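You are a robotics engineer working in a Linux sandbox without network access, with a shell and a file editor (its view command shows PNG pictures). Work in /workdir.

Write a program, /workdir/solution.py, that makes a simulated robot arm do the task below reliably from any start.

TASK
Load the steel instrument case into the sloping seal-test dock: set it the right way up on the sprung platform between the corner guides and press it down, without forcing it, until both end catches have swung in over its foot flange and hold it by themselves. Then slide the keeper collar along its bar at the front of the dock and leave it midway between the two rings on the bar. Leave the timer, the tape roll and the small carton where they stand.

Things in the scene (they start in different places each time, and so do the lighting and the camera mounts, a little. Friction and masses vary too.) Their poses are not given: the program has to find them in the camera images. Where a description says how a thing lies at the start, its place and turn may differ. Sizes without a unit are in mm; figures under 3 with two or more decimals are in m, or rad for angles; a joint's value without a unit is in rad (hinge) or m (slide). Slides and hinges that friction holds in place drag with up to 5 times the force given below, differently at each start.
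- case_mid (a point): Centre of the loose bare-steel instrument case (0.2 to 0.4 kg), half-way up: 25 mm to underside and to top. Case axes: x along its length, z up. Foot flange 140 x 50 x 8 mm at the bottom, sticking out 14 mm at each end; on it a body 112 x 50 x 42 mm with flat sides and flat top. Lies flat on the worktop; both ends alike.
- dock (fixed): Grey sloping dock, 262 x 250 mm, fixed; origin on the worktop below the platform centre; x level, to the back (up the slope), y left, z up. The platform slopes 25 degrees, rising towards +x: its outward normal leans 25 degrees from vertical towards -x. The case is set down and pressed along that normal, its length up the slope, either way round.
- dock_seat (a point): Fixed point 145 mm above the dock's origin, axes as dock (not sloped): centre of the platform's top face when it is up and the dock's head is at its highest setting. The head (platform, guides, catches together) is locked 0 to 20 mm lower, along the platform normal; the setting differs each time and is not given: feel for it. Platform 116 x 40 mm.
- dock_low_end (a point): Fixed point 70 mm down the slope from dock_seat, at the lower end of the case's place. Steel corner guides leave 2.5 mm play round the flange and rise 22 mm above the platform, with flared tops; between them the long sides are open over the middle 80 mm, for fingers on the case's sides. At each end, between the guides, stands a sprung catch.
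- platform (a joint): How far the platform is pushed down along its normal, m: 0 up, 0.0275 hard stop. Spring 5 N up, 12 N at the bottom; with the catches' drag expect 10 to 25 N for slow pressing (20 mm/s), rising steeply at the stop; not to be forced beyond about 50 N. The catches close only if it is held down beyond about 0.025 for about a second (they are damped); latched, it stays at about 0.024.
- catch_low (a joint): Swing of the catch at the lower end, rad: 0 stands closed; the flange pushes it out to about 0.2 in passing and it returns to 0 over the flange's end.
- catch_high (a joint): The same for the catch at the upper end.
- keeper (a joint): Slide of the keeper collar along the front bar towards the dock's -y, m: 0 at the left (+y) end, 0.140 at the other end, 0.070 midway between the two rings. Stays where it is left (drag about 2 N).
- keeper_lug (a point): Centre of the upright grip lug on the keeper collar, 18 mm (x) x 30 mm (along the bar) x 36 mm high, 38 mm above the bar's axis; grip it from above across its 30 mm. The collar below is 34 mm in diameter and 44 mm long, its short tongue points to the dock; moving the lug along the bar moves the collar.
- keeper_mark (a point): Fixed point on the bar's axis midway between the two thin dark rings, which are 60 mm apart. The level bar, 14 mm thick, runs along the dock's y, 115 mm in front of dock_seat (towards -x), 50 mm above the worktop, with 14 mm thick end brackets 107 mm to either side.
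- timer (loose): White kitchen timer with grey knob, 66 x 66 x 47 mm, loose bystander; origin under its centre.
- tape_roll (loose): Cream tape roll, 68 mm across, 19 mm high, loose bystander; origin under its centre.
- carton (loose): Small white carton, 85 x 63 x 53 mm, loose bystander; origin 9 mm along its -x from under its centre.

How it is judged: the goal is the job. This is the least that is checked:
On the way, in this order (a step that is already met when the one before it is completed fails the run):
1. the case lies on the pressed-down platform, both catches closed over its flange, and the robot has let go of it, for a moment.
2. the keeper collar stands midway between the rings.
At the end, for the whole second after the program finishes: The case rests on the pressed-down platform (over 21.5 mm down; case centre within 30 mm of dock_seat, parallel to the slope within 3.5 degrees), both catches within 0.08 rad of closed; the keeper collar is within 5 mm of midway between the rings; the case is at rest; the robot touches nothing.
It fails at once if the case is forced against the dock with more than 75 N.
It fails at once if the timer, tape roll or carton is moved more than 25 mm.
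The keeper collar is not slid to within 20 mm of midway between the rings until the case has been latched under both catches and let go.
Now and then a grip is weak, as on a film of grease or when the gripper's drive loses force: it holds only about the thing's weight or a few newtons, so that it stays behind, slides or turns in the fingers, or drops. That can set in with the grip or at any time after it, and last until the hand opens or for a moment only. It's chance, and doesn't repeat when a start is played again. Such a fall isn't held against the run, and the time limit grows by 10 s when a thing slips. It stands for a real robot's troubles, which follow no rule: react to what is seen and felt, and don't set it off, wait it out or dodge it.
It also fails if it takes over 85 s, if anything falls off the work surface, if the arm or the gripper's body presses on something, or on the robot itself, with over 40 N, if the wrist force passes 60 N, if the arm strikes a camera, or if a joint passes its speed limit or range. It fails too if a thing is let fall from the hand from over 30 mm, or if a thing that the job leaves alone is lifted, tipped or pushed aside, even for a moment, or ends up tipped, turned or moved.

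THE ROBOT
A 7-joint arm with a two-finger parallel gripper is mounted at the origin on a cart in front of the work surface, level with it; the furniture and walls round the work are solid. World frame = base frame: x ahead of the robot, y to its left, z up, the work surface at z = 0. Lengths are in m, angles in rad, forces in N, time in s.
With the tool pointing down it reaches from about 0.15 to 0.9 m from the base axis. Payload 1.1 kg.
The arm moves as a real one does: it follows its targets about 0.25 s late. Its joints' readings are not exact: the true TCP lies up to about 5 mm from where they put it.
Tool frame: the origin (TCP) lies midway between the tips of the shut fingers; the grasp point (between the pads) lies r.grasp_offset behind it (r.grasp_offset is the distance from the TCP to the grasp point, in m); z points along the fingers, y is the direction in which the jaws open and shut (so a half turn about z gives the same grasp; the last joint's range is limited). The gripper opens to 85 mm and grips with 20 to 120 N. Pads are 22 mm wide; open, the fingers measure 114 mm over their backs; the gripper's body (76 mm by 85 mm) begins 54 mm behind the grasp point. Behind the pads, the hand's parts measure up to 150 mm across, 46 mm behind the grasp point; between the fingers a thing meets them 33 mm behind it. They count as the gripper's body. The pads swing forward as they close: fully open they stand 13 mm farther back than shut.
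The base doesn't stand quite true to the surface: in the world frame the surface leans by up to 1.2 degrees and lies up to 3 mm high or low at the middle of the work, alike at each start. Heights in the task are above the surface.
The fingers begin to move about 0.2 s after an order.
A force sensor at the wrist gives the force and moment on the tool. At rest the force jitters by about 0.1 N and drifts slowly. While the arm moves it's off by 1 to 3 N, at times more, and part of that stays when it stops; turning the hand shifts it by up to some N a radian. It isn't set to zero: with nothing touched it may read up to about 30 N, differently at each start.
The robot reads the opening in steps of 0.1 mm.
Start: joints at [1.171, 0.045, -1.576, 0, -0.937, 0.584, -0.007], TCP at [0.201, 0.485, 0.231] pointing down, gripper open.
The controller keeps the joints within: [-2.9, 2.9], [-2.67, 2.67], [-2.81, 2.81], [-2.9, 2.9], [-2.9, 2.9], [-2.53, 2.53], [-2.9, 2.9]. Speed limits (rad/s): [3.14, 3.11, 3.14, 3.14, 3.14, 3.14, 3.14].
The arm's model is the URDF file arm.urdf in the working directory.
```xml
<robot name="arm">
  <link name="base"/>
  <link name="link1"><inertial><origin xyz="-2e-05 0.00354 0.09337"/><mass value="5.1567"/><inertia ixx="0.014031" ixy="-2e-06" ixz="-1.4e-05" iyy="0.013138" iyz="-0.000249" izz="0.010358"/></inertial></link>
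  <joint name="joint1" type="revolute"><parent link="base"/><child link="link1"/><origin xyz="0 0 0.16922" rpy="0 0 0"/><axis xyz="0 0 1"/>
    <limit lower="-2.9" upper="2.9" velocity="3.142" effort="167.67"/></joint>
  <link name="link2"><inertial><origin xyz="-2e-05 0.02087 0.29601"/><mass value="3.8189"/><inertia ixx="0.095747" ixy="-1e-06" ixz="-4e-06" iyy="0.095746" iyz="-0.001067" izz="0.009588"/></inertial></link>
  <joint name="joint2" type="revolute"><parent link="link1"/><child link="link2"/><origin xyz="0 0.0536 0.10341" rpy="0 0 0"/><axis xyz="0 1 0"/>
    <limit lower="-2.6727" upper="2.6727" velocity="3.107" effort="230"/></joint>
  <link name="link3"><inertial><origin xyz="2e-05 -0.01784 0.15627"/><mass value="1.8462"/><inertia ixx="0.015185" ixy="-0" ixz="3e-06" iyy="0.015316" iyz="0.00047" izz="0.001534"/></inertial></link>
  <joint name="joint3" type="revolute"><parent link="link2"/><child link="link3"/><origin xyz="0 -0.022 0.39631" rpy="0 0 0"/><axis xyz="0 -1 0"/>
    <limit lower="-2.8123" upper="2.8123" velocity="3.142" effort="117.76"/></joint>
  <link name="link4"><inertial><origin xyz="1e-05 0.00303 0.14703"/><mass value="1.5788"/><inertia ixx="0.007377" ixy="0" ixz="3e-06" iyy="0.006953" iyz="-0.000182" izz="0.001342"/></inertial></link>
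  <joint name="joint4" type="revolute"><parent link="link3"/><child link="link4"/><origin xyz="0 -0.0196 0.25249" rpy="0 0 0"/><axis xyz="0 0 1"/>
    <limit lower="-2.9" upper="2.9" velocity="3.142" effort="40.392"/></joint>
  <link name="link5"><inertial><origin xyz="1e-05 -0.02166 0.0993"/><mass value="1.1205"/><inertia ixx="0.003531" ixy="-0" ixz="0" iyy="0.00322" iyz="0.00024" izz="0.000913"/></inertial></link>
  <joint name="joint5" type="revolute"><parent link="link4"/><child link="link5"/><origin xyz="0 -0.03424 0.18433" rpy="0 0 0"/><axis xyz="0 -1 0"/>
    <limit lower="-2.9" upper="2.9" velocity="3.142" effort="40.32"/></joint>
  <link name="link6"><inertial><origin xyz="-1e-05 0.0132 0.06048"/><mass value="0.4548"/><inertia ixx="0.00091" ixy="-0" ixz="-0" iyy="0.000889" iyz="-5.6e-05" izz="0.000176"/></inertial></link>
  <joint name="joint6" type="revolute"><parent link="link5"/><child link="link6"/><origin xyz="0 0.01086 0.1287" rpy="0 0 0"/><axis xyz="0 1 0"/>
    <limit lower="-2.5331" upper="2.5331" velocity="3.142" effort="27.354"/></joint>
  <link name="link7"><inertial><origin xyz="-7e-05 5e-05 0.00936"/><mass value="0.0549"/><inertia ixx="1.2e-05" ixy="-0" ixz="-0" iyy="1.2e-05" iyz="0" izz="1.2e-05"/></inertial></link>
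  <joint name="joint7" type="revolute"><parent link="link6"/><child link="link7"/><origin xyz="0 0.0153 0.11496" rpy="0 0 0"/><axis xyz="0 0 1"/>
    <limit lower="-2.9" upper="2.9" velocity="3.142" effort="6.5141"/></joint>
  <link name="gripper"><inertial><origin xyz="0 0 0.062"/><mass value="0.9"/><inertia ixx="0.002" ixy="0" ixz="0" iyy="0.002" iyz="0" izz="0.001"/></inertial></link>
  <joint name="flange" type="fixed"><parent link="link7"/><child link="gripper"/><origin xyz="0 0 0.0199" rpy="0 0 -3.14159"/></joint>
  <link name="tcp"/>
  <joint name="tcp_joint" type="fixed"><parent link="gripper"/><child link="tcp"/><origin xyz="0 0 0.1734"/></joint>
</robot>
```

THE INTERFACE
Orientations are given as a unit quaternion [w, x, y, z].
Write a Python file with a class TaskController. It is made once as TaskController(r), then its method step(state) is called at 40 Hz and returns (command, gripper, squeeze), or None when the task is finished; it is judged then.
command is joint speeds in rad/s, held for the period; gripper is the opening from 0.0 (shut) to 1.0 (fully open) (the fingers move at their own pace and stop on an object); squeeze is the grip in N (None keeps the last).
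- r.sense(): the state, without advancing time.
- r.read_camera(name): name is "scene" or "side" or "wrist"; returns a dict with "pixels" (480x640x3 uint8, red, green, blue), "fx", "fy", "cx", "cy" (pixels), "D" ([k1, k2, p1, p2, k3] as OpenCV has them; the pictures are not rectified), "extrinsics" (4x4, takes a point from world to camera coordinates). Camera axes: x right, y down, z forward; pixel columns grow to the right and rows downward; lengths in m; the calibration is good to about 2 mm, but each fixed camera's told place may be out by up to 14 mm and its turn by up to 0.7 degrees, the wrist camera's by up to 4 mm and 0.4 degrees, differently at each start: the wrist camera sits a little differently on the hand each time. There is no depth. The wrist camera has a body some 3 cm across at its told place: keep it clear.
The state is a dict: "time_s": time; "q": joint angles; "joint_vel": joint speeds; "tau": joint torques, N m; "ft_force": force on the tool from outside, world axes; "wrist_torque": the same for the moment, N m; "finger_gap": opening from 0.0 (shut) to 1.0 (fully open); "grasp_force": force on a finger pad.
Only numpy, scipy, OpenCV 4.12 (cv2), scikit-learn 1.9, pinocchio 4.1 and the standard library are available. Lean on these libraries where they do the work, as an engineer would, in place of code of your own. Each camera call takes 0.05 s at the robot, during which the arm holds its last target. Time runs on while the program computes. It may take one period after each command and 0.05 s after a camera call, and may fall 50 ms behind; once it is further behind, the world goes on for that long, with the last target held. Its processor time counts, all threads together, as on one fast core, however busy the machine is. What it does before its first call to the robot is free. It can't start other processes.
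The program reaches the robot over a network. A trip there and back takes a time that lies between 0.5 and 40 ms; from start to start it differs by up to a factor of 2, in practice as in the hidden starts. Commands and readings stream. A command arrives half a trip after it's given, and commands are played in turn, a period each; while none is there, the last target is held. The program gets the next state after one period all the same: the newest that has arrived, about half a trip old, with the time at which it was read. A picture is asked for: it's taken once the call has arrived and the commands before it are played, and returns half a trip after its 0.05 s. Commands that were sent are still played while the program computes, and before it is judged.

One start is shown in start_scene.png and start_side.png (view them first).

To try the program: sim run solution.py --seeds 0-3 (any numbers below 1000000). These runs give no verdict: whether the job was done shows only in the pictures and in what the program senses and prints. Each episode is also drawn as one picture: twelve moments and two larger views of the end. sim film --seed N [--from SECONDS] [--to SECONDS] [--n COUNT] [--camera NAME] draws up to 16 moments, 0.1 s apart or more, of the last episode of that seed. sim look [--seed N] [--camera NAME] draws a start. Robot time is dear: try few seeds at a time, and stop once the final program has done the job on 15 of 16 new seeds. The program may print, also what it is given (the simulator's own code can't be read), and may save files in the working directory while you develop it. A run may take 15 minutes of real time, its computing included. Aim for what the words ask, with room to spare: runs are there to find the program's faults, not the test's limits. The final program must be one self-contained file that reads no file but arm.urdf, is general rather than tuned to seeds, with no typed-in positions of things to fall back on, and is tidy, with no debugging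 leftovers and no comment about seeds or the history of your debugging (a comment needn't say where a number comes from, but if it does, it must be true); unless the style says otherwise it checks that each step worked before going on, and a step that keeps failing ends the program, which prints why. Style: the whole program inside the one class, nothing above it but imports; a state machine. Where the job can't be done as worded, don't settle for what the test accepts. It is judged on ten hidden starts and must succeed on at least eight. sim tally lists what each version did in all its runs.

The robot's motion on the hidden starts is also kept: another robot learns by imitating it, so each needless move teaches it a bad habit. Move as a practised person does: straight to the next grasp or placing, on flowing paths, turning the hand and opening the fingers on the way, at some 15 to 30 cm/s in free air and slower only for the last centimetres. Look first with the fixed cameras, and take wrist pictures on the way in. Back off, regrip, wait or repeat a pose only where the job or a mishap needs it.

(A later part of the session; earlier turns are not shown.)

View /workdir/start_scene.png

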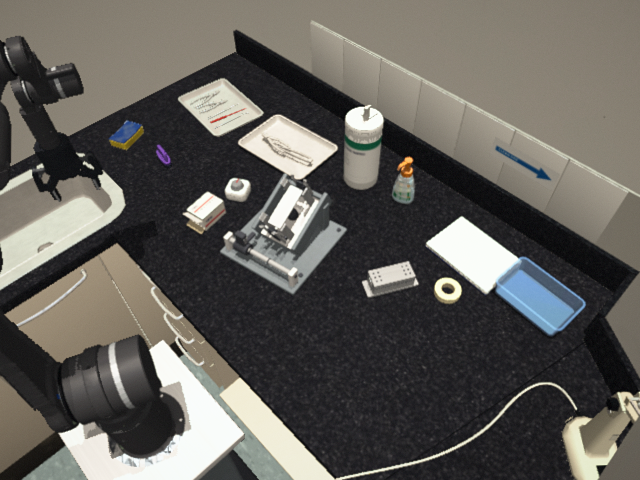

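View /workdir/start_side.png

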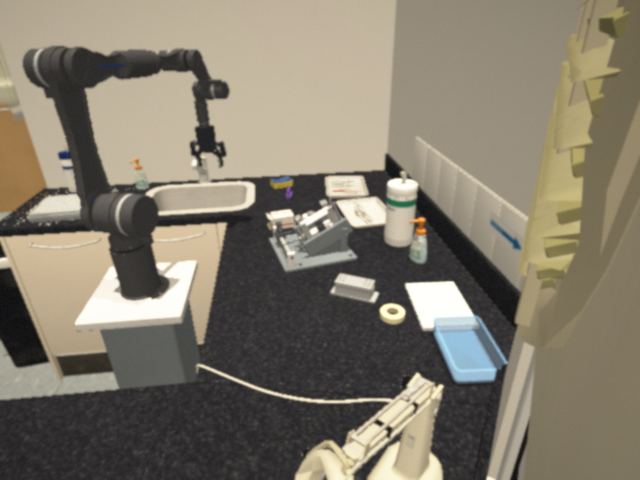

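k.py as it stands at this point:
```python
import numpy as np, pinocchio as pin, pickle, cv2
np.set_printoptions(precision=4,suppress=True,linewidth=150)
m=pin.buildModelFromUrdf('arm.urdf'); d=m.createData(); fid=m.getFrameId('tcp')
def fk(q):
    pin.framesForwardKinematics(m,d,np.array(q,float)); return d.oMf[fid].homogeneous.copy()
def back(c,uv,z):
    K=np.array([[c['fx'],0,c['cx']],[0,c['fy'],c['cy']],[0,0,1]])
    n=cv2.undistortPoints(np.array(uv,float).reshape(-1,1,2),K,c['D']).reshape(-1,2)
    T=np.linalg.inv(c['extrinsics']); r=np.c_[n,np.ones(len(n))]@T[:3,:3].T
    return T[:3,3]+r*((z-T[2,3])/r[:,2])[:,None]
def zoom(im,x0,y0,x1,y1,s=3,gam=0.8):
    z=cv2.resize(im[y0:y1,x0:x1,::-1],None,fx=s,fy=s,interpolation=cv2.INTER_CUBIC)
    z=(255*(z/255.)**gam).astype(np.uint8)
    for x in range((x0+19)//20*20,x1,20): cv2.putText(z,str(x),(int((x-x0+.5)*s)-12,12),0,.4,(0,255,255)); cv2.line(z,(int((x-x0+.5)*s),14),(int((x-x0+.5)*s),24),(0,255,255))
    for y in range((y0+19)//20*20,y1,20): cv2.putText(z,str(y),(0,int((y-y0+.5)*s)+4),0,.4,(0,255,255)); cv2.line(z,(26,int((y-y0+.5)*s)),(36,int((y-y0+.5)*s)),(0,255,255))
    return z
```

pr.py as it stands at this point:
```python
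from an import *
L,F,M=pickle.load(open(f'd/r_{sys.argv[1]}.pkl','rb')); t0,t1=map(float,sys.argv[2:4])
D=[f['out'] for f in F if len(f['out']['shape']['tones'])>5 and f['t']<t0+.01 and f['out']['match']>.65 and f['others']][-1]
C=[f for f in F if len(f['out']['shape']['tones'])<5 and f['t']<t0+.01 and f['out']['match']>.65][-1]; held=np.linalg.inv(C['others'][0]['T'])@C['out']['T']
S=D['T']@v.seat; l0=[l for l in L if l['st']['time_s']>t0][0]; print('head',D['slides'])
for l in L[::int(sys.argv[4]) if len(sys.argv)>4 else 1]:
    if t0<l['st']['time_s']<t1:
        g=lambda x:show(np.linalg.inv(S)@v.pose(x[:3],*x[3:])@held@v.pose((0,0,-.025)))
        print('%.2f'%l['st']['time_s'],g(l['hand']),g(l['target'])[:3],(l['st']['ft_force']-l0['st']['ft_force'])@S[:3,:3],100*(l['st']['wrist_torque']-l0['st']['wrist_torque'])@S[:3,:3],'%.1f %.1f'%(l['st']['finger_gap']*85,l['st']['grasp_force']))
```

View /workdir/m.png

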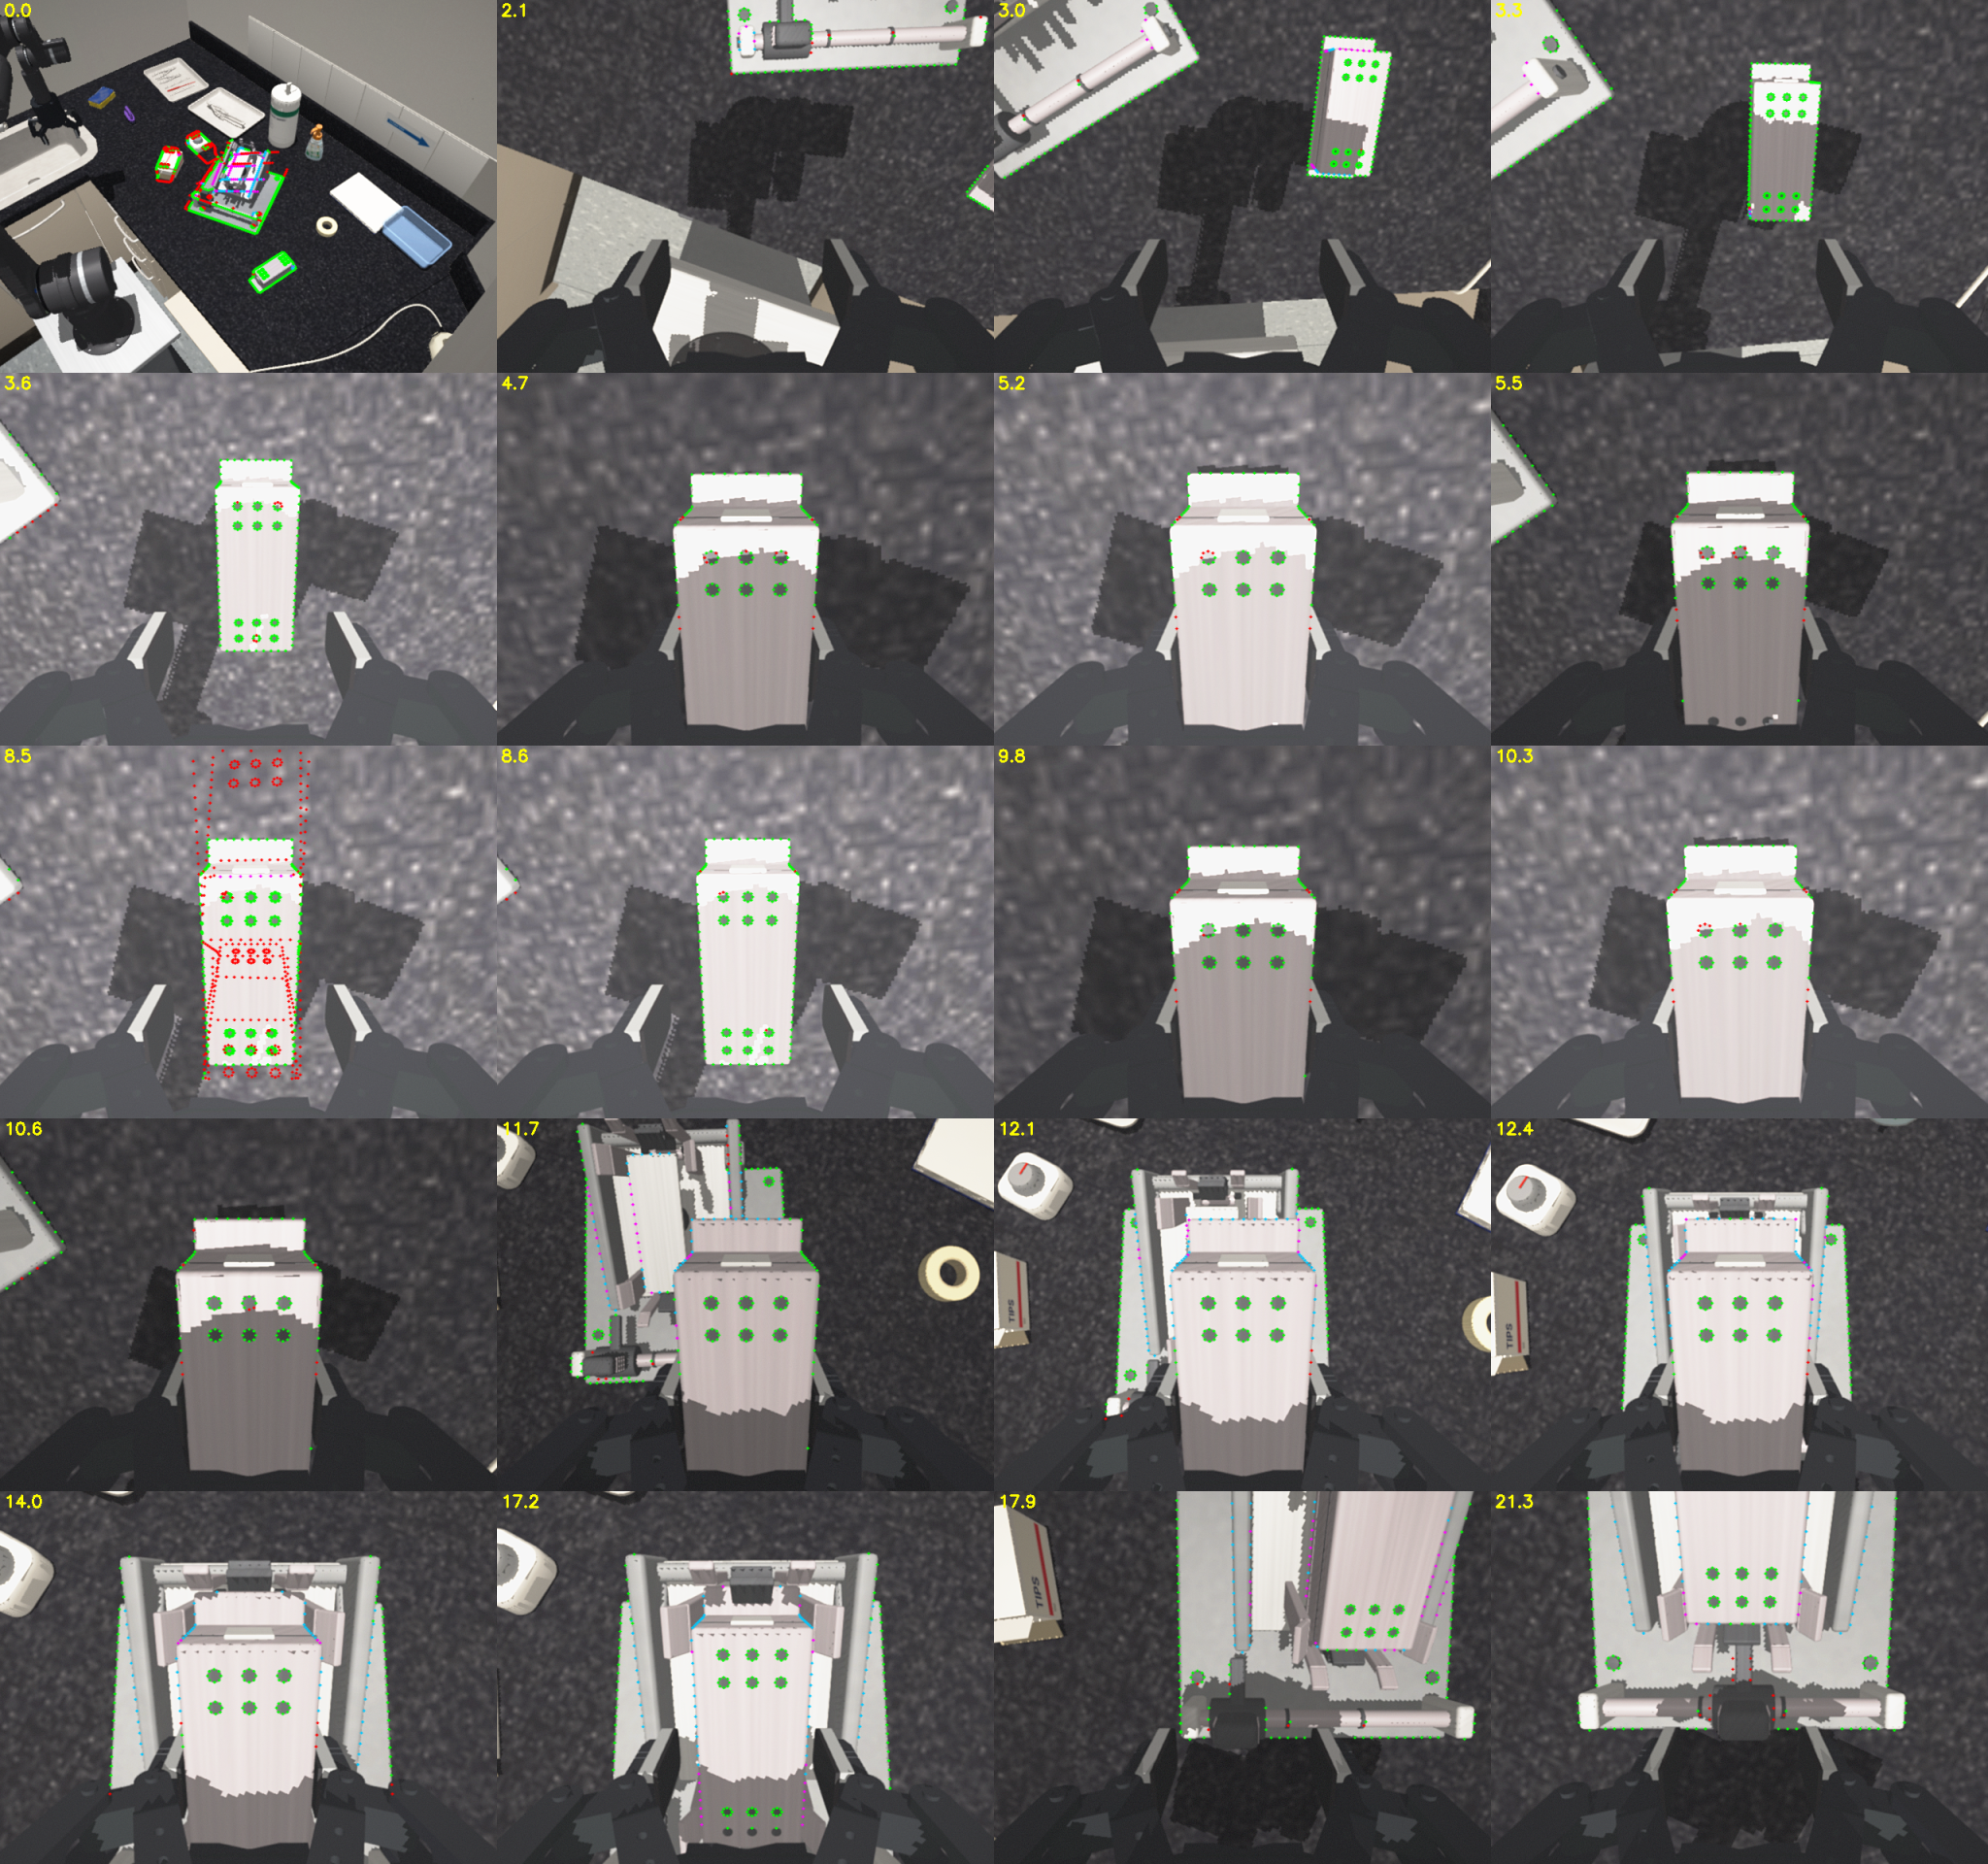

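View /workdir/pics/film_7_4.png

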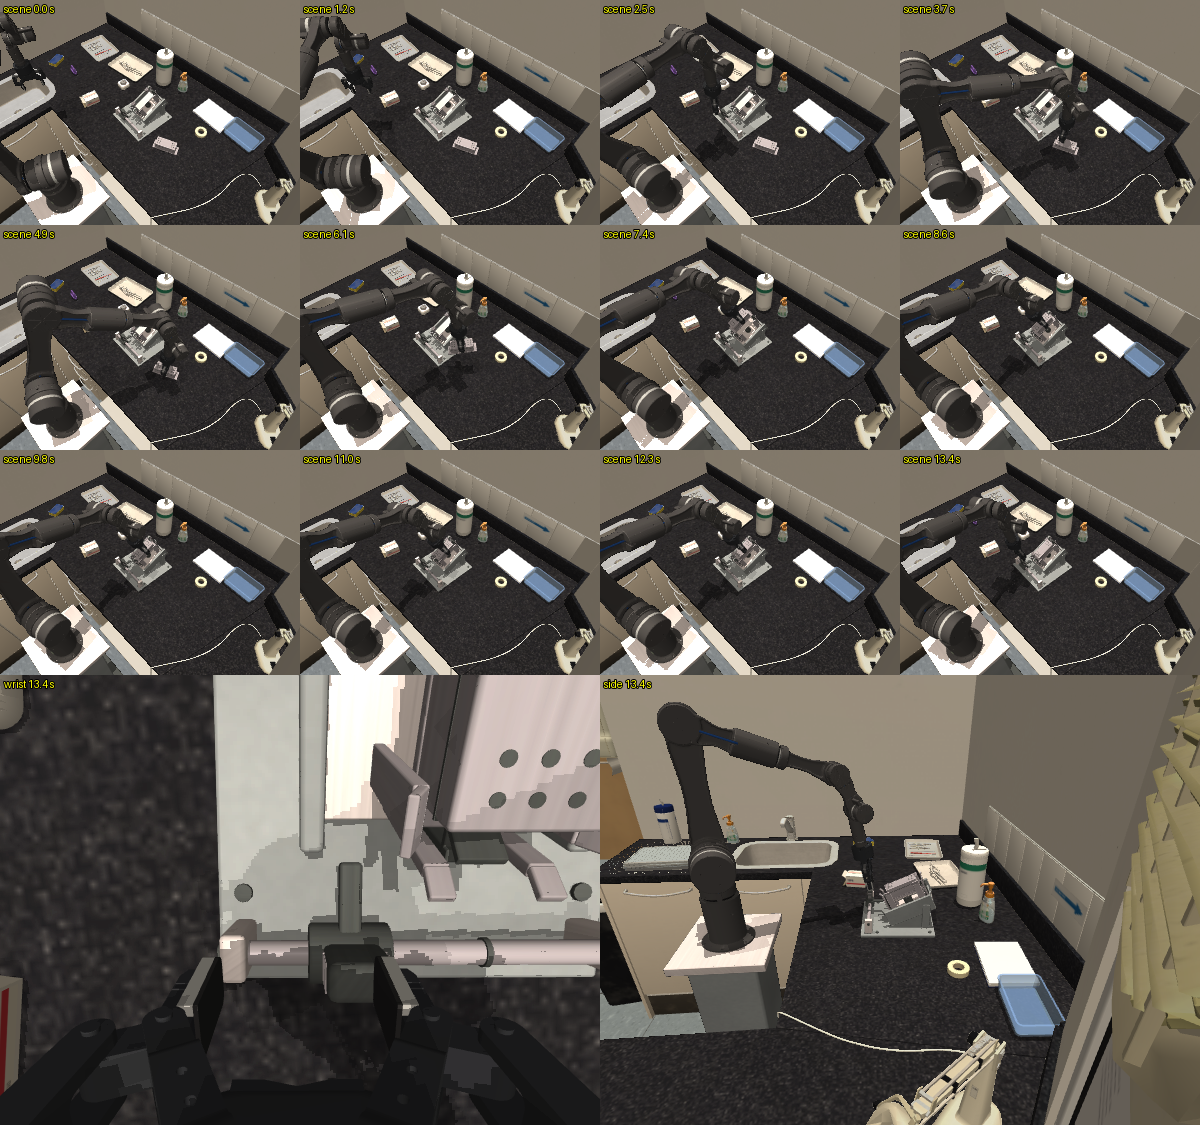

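```bash
cd /workdir; python -c "
from k import *
def g(n,t):
    L,F,M=pickle.load(open(f'd/r_{n}.pkl','rb')); return min(F,key=lambda f:abs(f['t']-t))['pic']['pixels']
a=[zoom(g(n,t),200,40,440,200,4) for n,t in((2,9.9),(2,8.6),(1,14.0),(1,17.2))]
f,P,L=pickle.load(open('d/survey0.pkl','rb'))
a+=[zoom(P[27]['pixels'],280,50,440,157,6)[:640,:960],zoom(P[8]['pixels'],270,0,430,107,6)[:640,:960]]
cv2.imwrite('m.png',np.vstack([np.hstack(a[:2]),np.hstack(a[2:4]),np.hstack(a[4:])]))"; python pr.py 2 10.5 12.3 2
```

View /workdir/m.png

```text
head [-0.   0.1]
10.54 [ 0.9  2.2 25.9 -0.  -0.   0.2] [ 0.   0.  12.4] [-0.3 -0.  -0. ] [ 1.   1.3 -0.6] 48.9 75.6
10.59 [ 0.6  1.8 23.2 -0.  -0.   0.2] [ 0.   0.  10.4] [-0.2 -0.3  0.2] [0.8 0.5 0.8] 48.9 75.6
10.64 [ 0.6  1.3 20.8 -0.  -0.   0.1] [0.  0.  8.4] [-0.  -0.2 -0.3] [ 0.6 -0.9 -0.4] 48.9 75.6
10.69 [ 0.7  1.  18.6 -0.  -0.   0.1] [0.  0.  6.4] [0.3 0.3 0.2] [ 0.2  0.1 -1.2] 48.9 75.6
10.74 [ 0.7  0.8 16.5 -0.  -0.   0.1] [0.  0.  4.4] [ 0.1 -0.2  0.2] [-0.4 -0.5 -0.6] 48.9 75.6
10.79 [ 0.8  0.6 14.4 -0.  -0.   0.1] [0.  0.  2.4] [-0.1 -0.5  0.4] [ 0.3 -1.2 -0.6] 48.9 75.6
10.84 [ 0.8  0.5 12.3 -0.  -0.1  0.1] [0.  0.  0.4] [-0.2 -0.7  0.4] [ 1.1 -0.2 -0.7] 48.9 75.6
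10.89 [ 0.8  0.4 10.3 -0.  -0.1  0. ] [ 0.   0.  -1.6] [-0.  -0.3  0.9] [ 0.4 -0.5 -0.6] 48.9 75.6
10.94 [ 0.8  0.3  8.2 -0.  -0.1  0. ] [ 0.   0.  -3.6] [-0.  -0.5  0.5] [ 0.7 -0.8 -0.7] 48.9 75.6
10.99 [ 0.8  0.2  6.2 -0.  -0.1  0. ] [ 0.   0.  -5.6] [ 0.1 -0.3  0.3] [ 0.3 -0.6 -0.8] 48.9 75.6
11.04 [ 0.8  0.2  4.2 -0.  -0.1  0. ] [ 0.   0.  -6.6] [ 0.  -0.3  0.5] [ 0.9 -0.9 -0.4] 48.9 75.6
11.09 [ 0.8  0.2  2.1 -0.  -0.1  0. ] [-0.   0.  -7.6] [-0.3 -0.2  0.7] [ 1.2  0.5 -0.5] 48.9 75.6
11.14 [ 0.8  0.2  0.1 -0.  -0.1  0. ] [ 0.   0.  -8.6] [-0.3 -0.2  0.2] [-0.3 -0.  -1.7] 48.9 75.6
11.19 [ 0.7  0.2 -1.7 -0.  -0.1  0. ] [ 0.   0.  -9.6] [ 0.  -0.4  0.6] [ 1.5 -0.3 -0.7] 48.9 75.6
11.24 [ 0.7  0.1 -3.3 -0.  -0.1  0. ] [  0.    0.  -10.6] [-0.1 -0.5  0.5] [ 0.8  0.7 -0.7] 48.9 75.6
11.29 [ 0.6  0.1 -4.8 -0.  -0.   0. ] [  0.    0.  -11.6] [-0.9 -0.1  1.3] [ 1.1  8.4 -1. ] 48.9 75.6
11.34 [ 0.3  0.  -6.  -0.  -0.  -0. ] [  0.    0.  -12.6] [-1.1 -0.6  5.2] [ 3.6 28.7 -1.9] 48.9 76.0
11.39 [ 0.3  0.  -7.  -0.   0.  -0. ] [  0.    0.  -13.6] [-1.9 -0.8  6.3] [ 4.5 46.2  0.6] 48.9 76.0
11.44 [ 0.2 -0.  -7.9 -0.   0.  -0. ] [  0.    0.  -14.6] [-3.3 -0.4  9. ] [ 7.5 63.9 -2.3] 48.9 76.3
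11.49 [-0.2 -0.1 -8.8 -0.   0.1 -0. ] [ -0.    0.  -15.6] [-4.7 -0.5 12.2] [ 8.5 78.6 -0.9] 48.9 76.7
11.54 [-0.6 -0.1 -9.6 -0.   0.2 -0. ] [ -0.    0.  -16.6] [-5.7 -0.5 13.9] [10.  96.8 -1.7] 48.9 76.9
11.59 [ -1.   -0.2 -10.6  -0.    0.2  -0.1] [ -0.1   0.  -17.6] [-7.1 -0.2 15.4] [ 10.8 111.9  -2.2] 48.9 77.1
11.64 [ -1.5  -0.2 -11.5  -0.    0.3  -0.1] [ -0.2   0.  -18.6] [-8.4 -0.2 17. ] [ 12.3 122.3  -2.9] 48.9 77.3
11.69 [ -2.1  -0.3 -12.6  -0.    0.4  -0.1] [ -0.6   0.1 -20.3] [-9.6 -0.3 18.6] [ 14.3 135.2  -1.6] 48.9 77.5
11.81 [ -3.4  -0.5 -14.9  -0.    0.5  -0.1] [ -0.8   0.1 -21.3] [-11.7  -0.4  22.4] [ 17.1 157.1  -1.8] 48.9 77.9
11.86 [ -3.5  -0.5 -15.5  -0.    0.5  -0.1] [ -0.9   0.1 -22.3] [-12.   -1.1  27.7] [  1.1 148.4  -5.5] 48.9 78.6
11.91 [ -3.5  -0.5 -16.1  -0.1   0.5  -0.1] [ -1.1   0.1 -22.7] [-13.7  -0.3  33.2] [ 12.4 164.8  -5.4] 48.9 79.2
11.96 [ -3.5  -0.5 -16.6  -0.1   0.5  -0.1] [ -1.3   0.1 -22.5] [-14.8  -0.4  37.6] [ 13.1 177.4  -6.4] 48.9 79.7
12.01 [ -3.6  -0.5 -17.   -0.1   0.6  -0.1] [ -1.6   0.1 -21.4] [-16.   -0.6  42.9] [ 11.5 179.3  -7.6] 48.9 80.3
12.06 [ -3.6  -0.5 -17.5  -0.1   0.6  -0.1] [ -3.6  -0.5 -17. ] [-16.7  -0.9  45.2] [  4.3 184.1  -6.7] 48.9 80.6
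12.11 [ -3.7  -0.5 -17.7  -0.1   0.6  -0.1] [ -3.6  -0.4 -14.8] [-17.4  -1.   47.8] [  1.2 182.5  -7.7] 48.9 80.9
12.16 [ -3.6  -0.4 -17.7  -0.1   0.6  -0.1] [ -3.6  -0.4 -10.9] [-17.   -1.2  46.1] [ -1.4 179.6  -6.9] 48.9 81.0
12.21 [ -3.6  -0.5 -17.7  -0.1   0.6  -0.1] [-3.6 -0.4 -6.2] [-16.8  -1.1  45.5] [ -0.2 175.4  -7. ] 48.9 81.1
12.26 [ -3.6  -0.5 -17.7  -0.1   0.6  -0.1] [-3.6 -0.4 -2.1] [-15.7  -0.8  36.9] [  5.9 160.6  -8.1] 48.9 80.5
```

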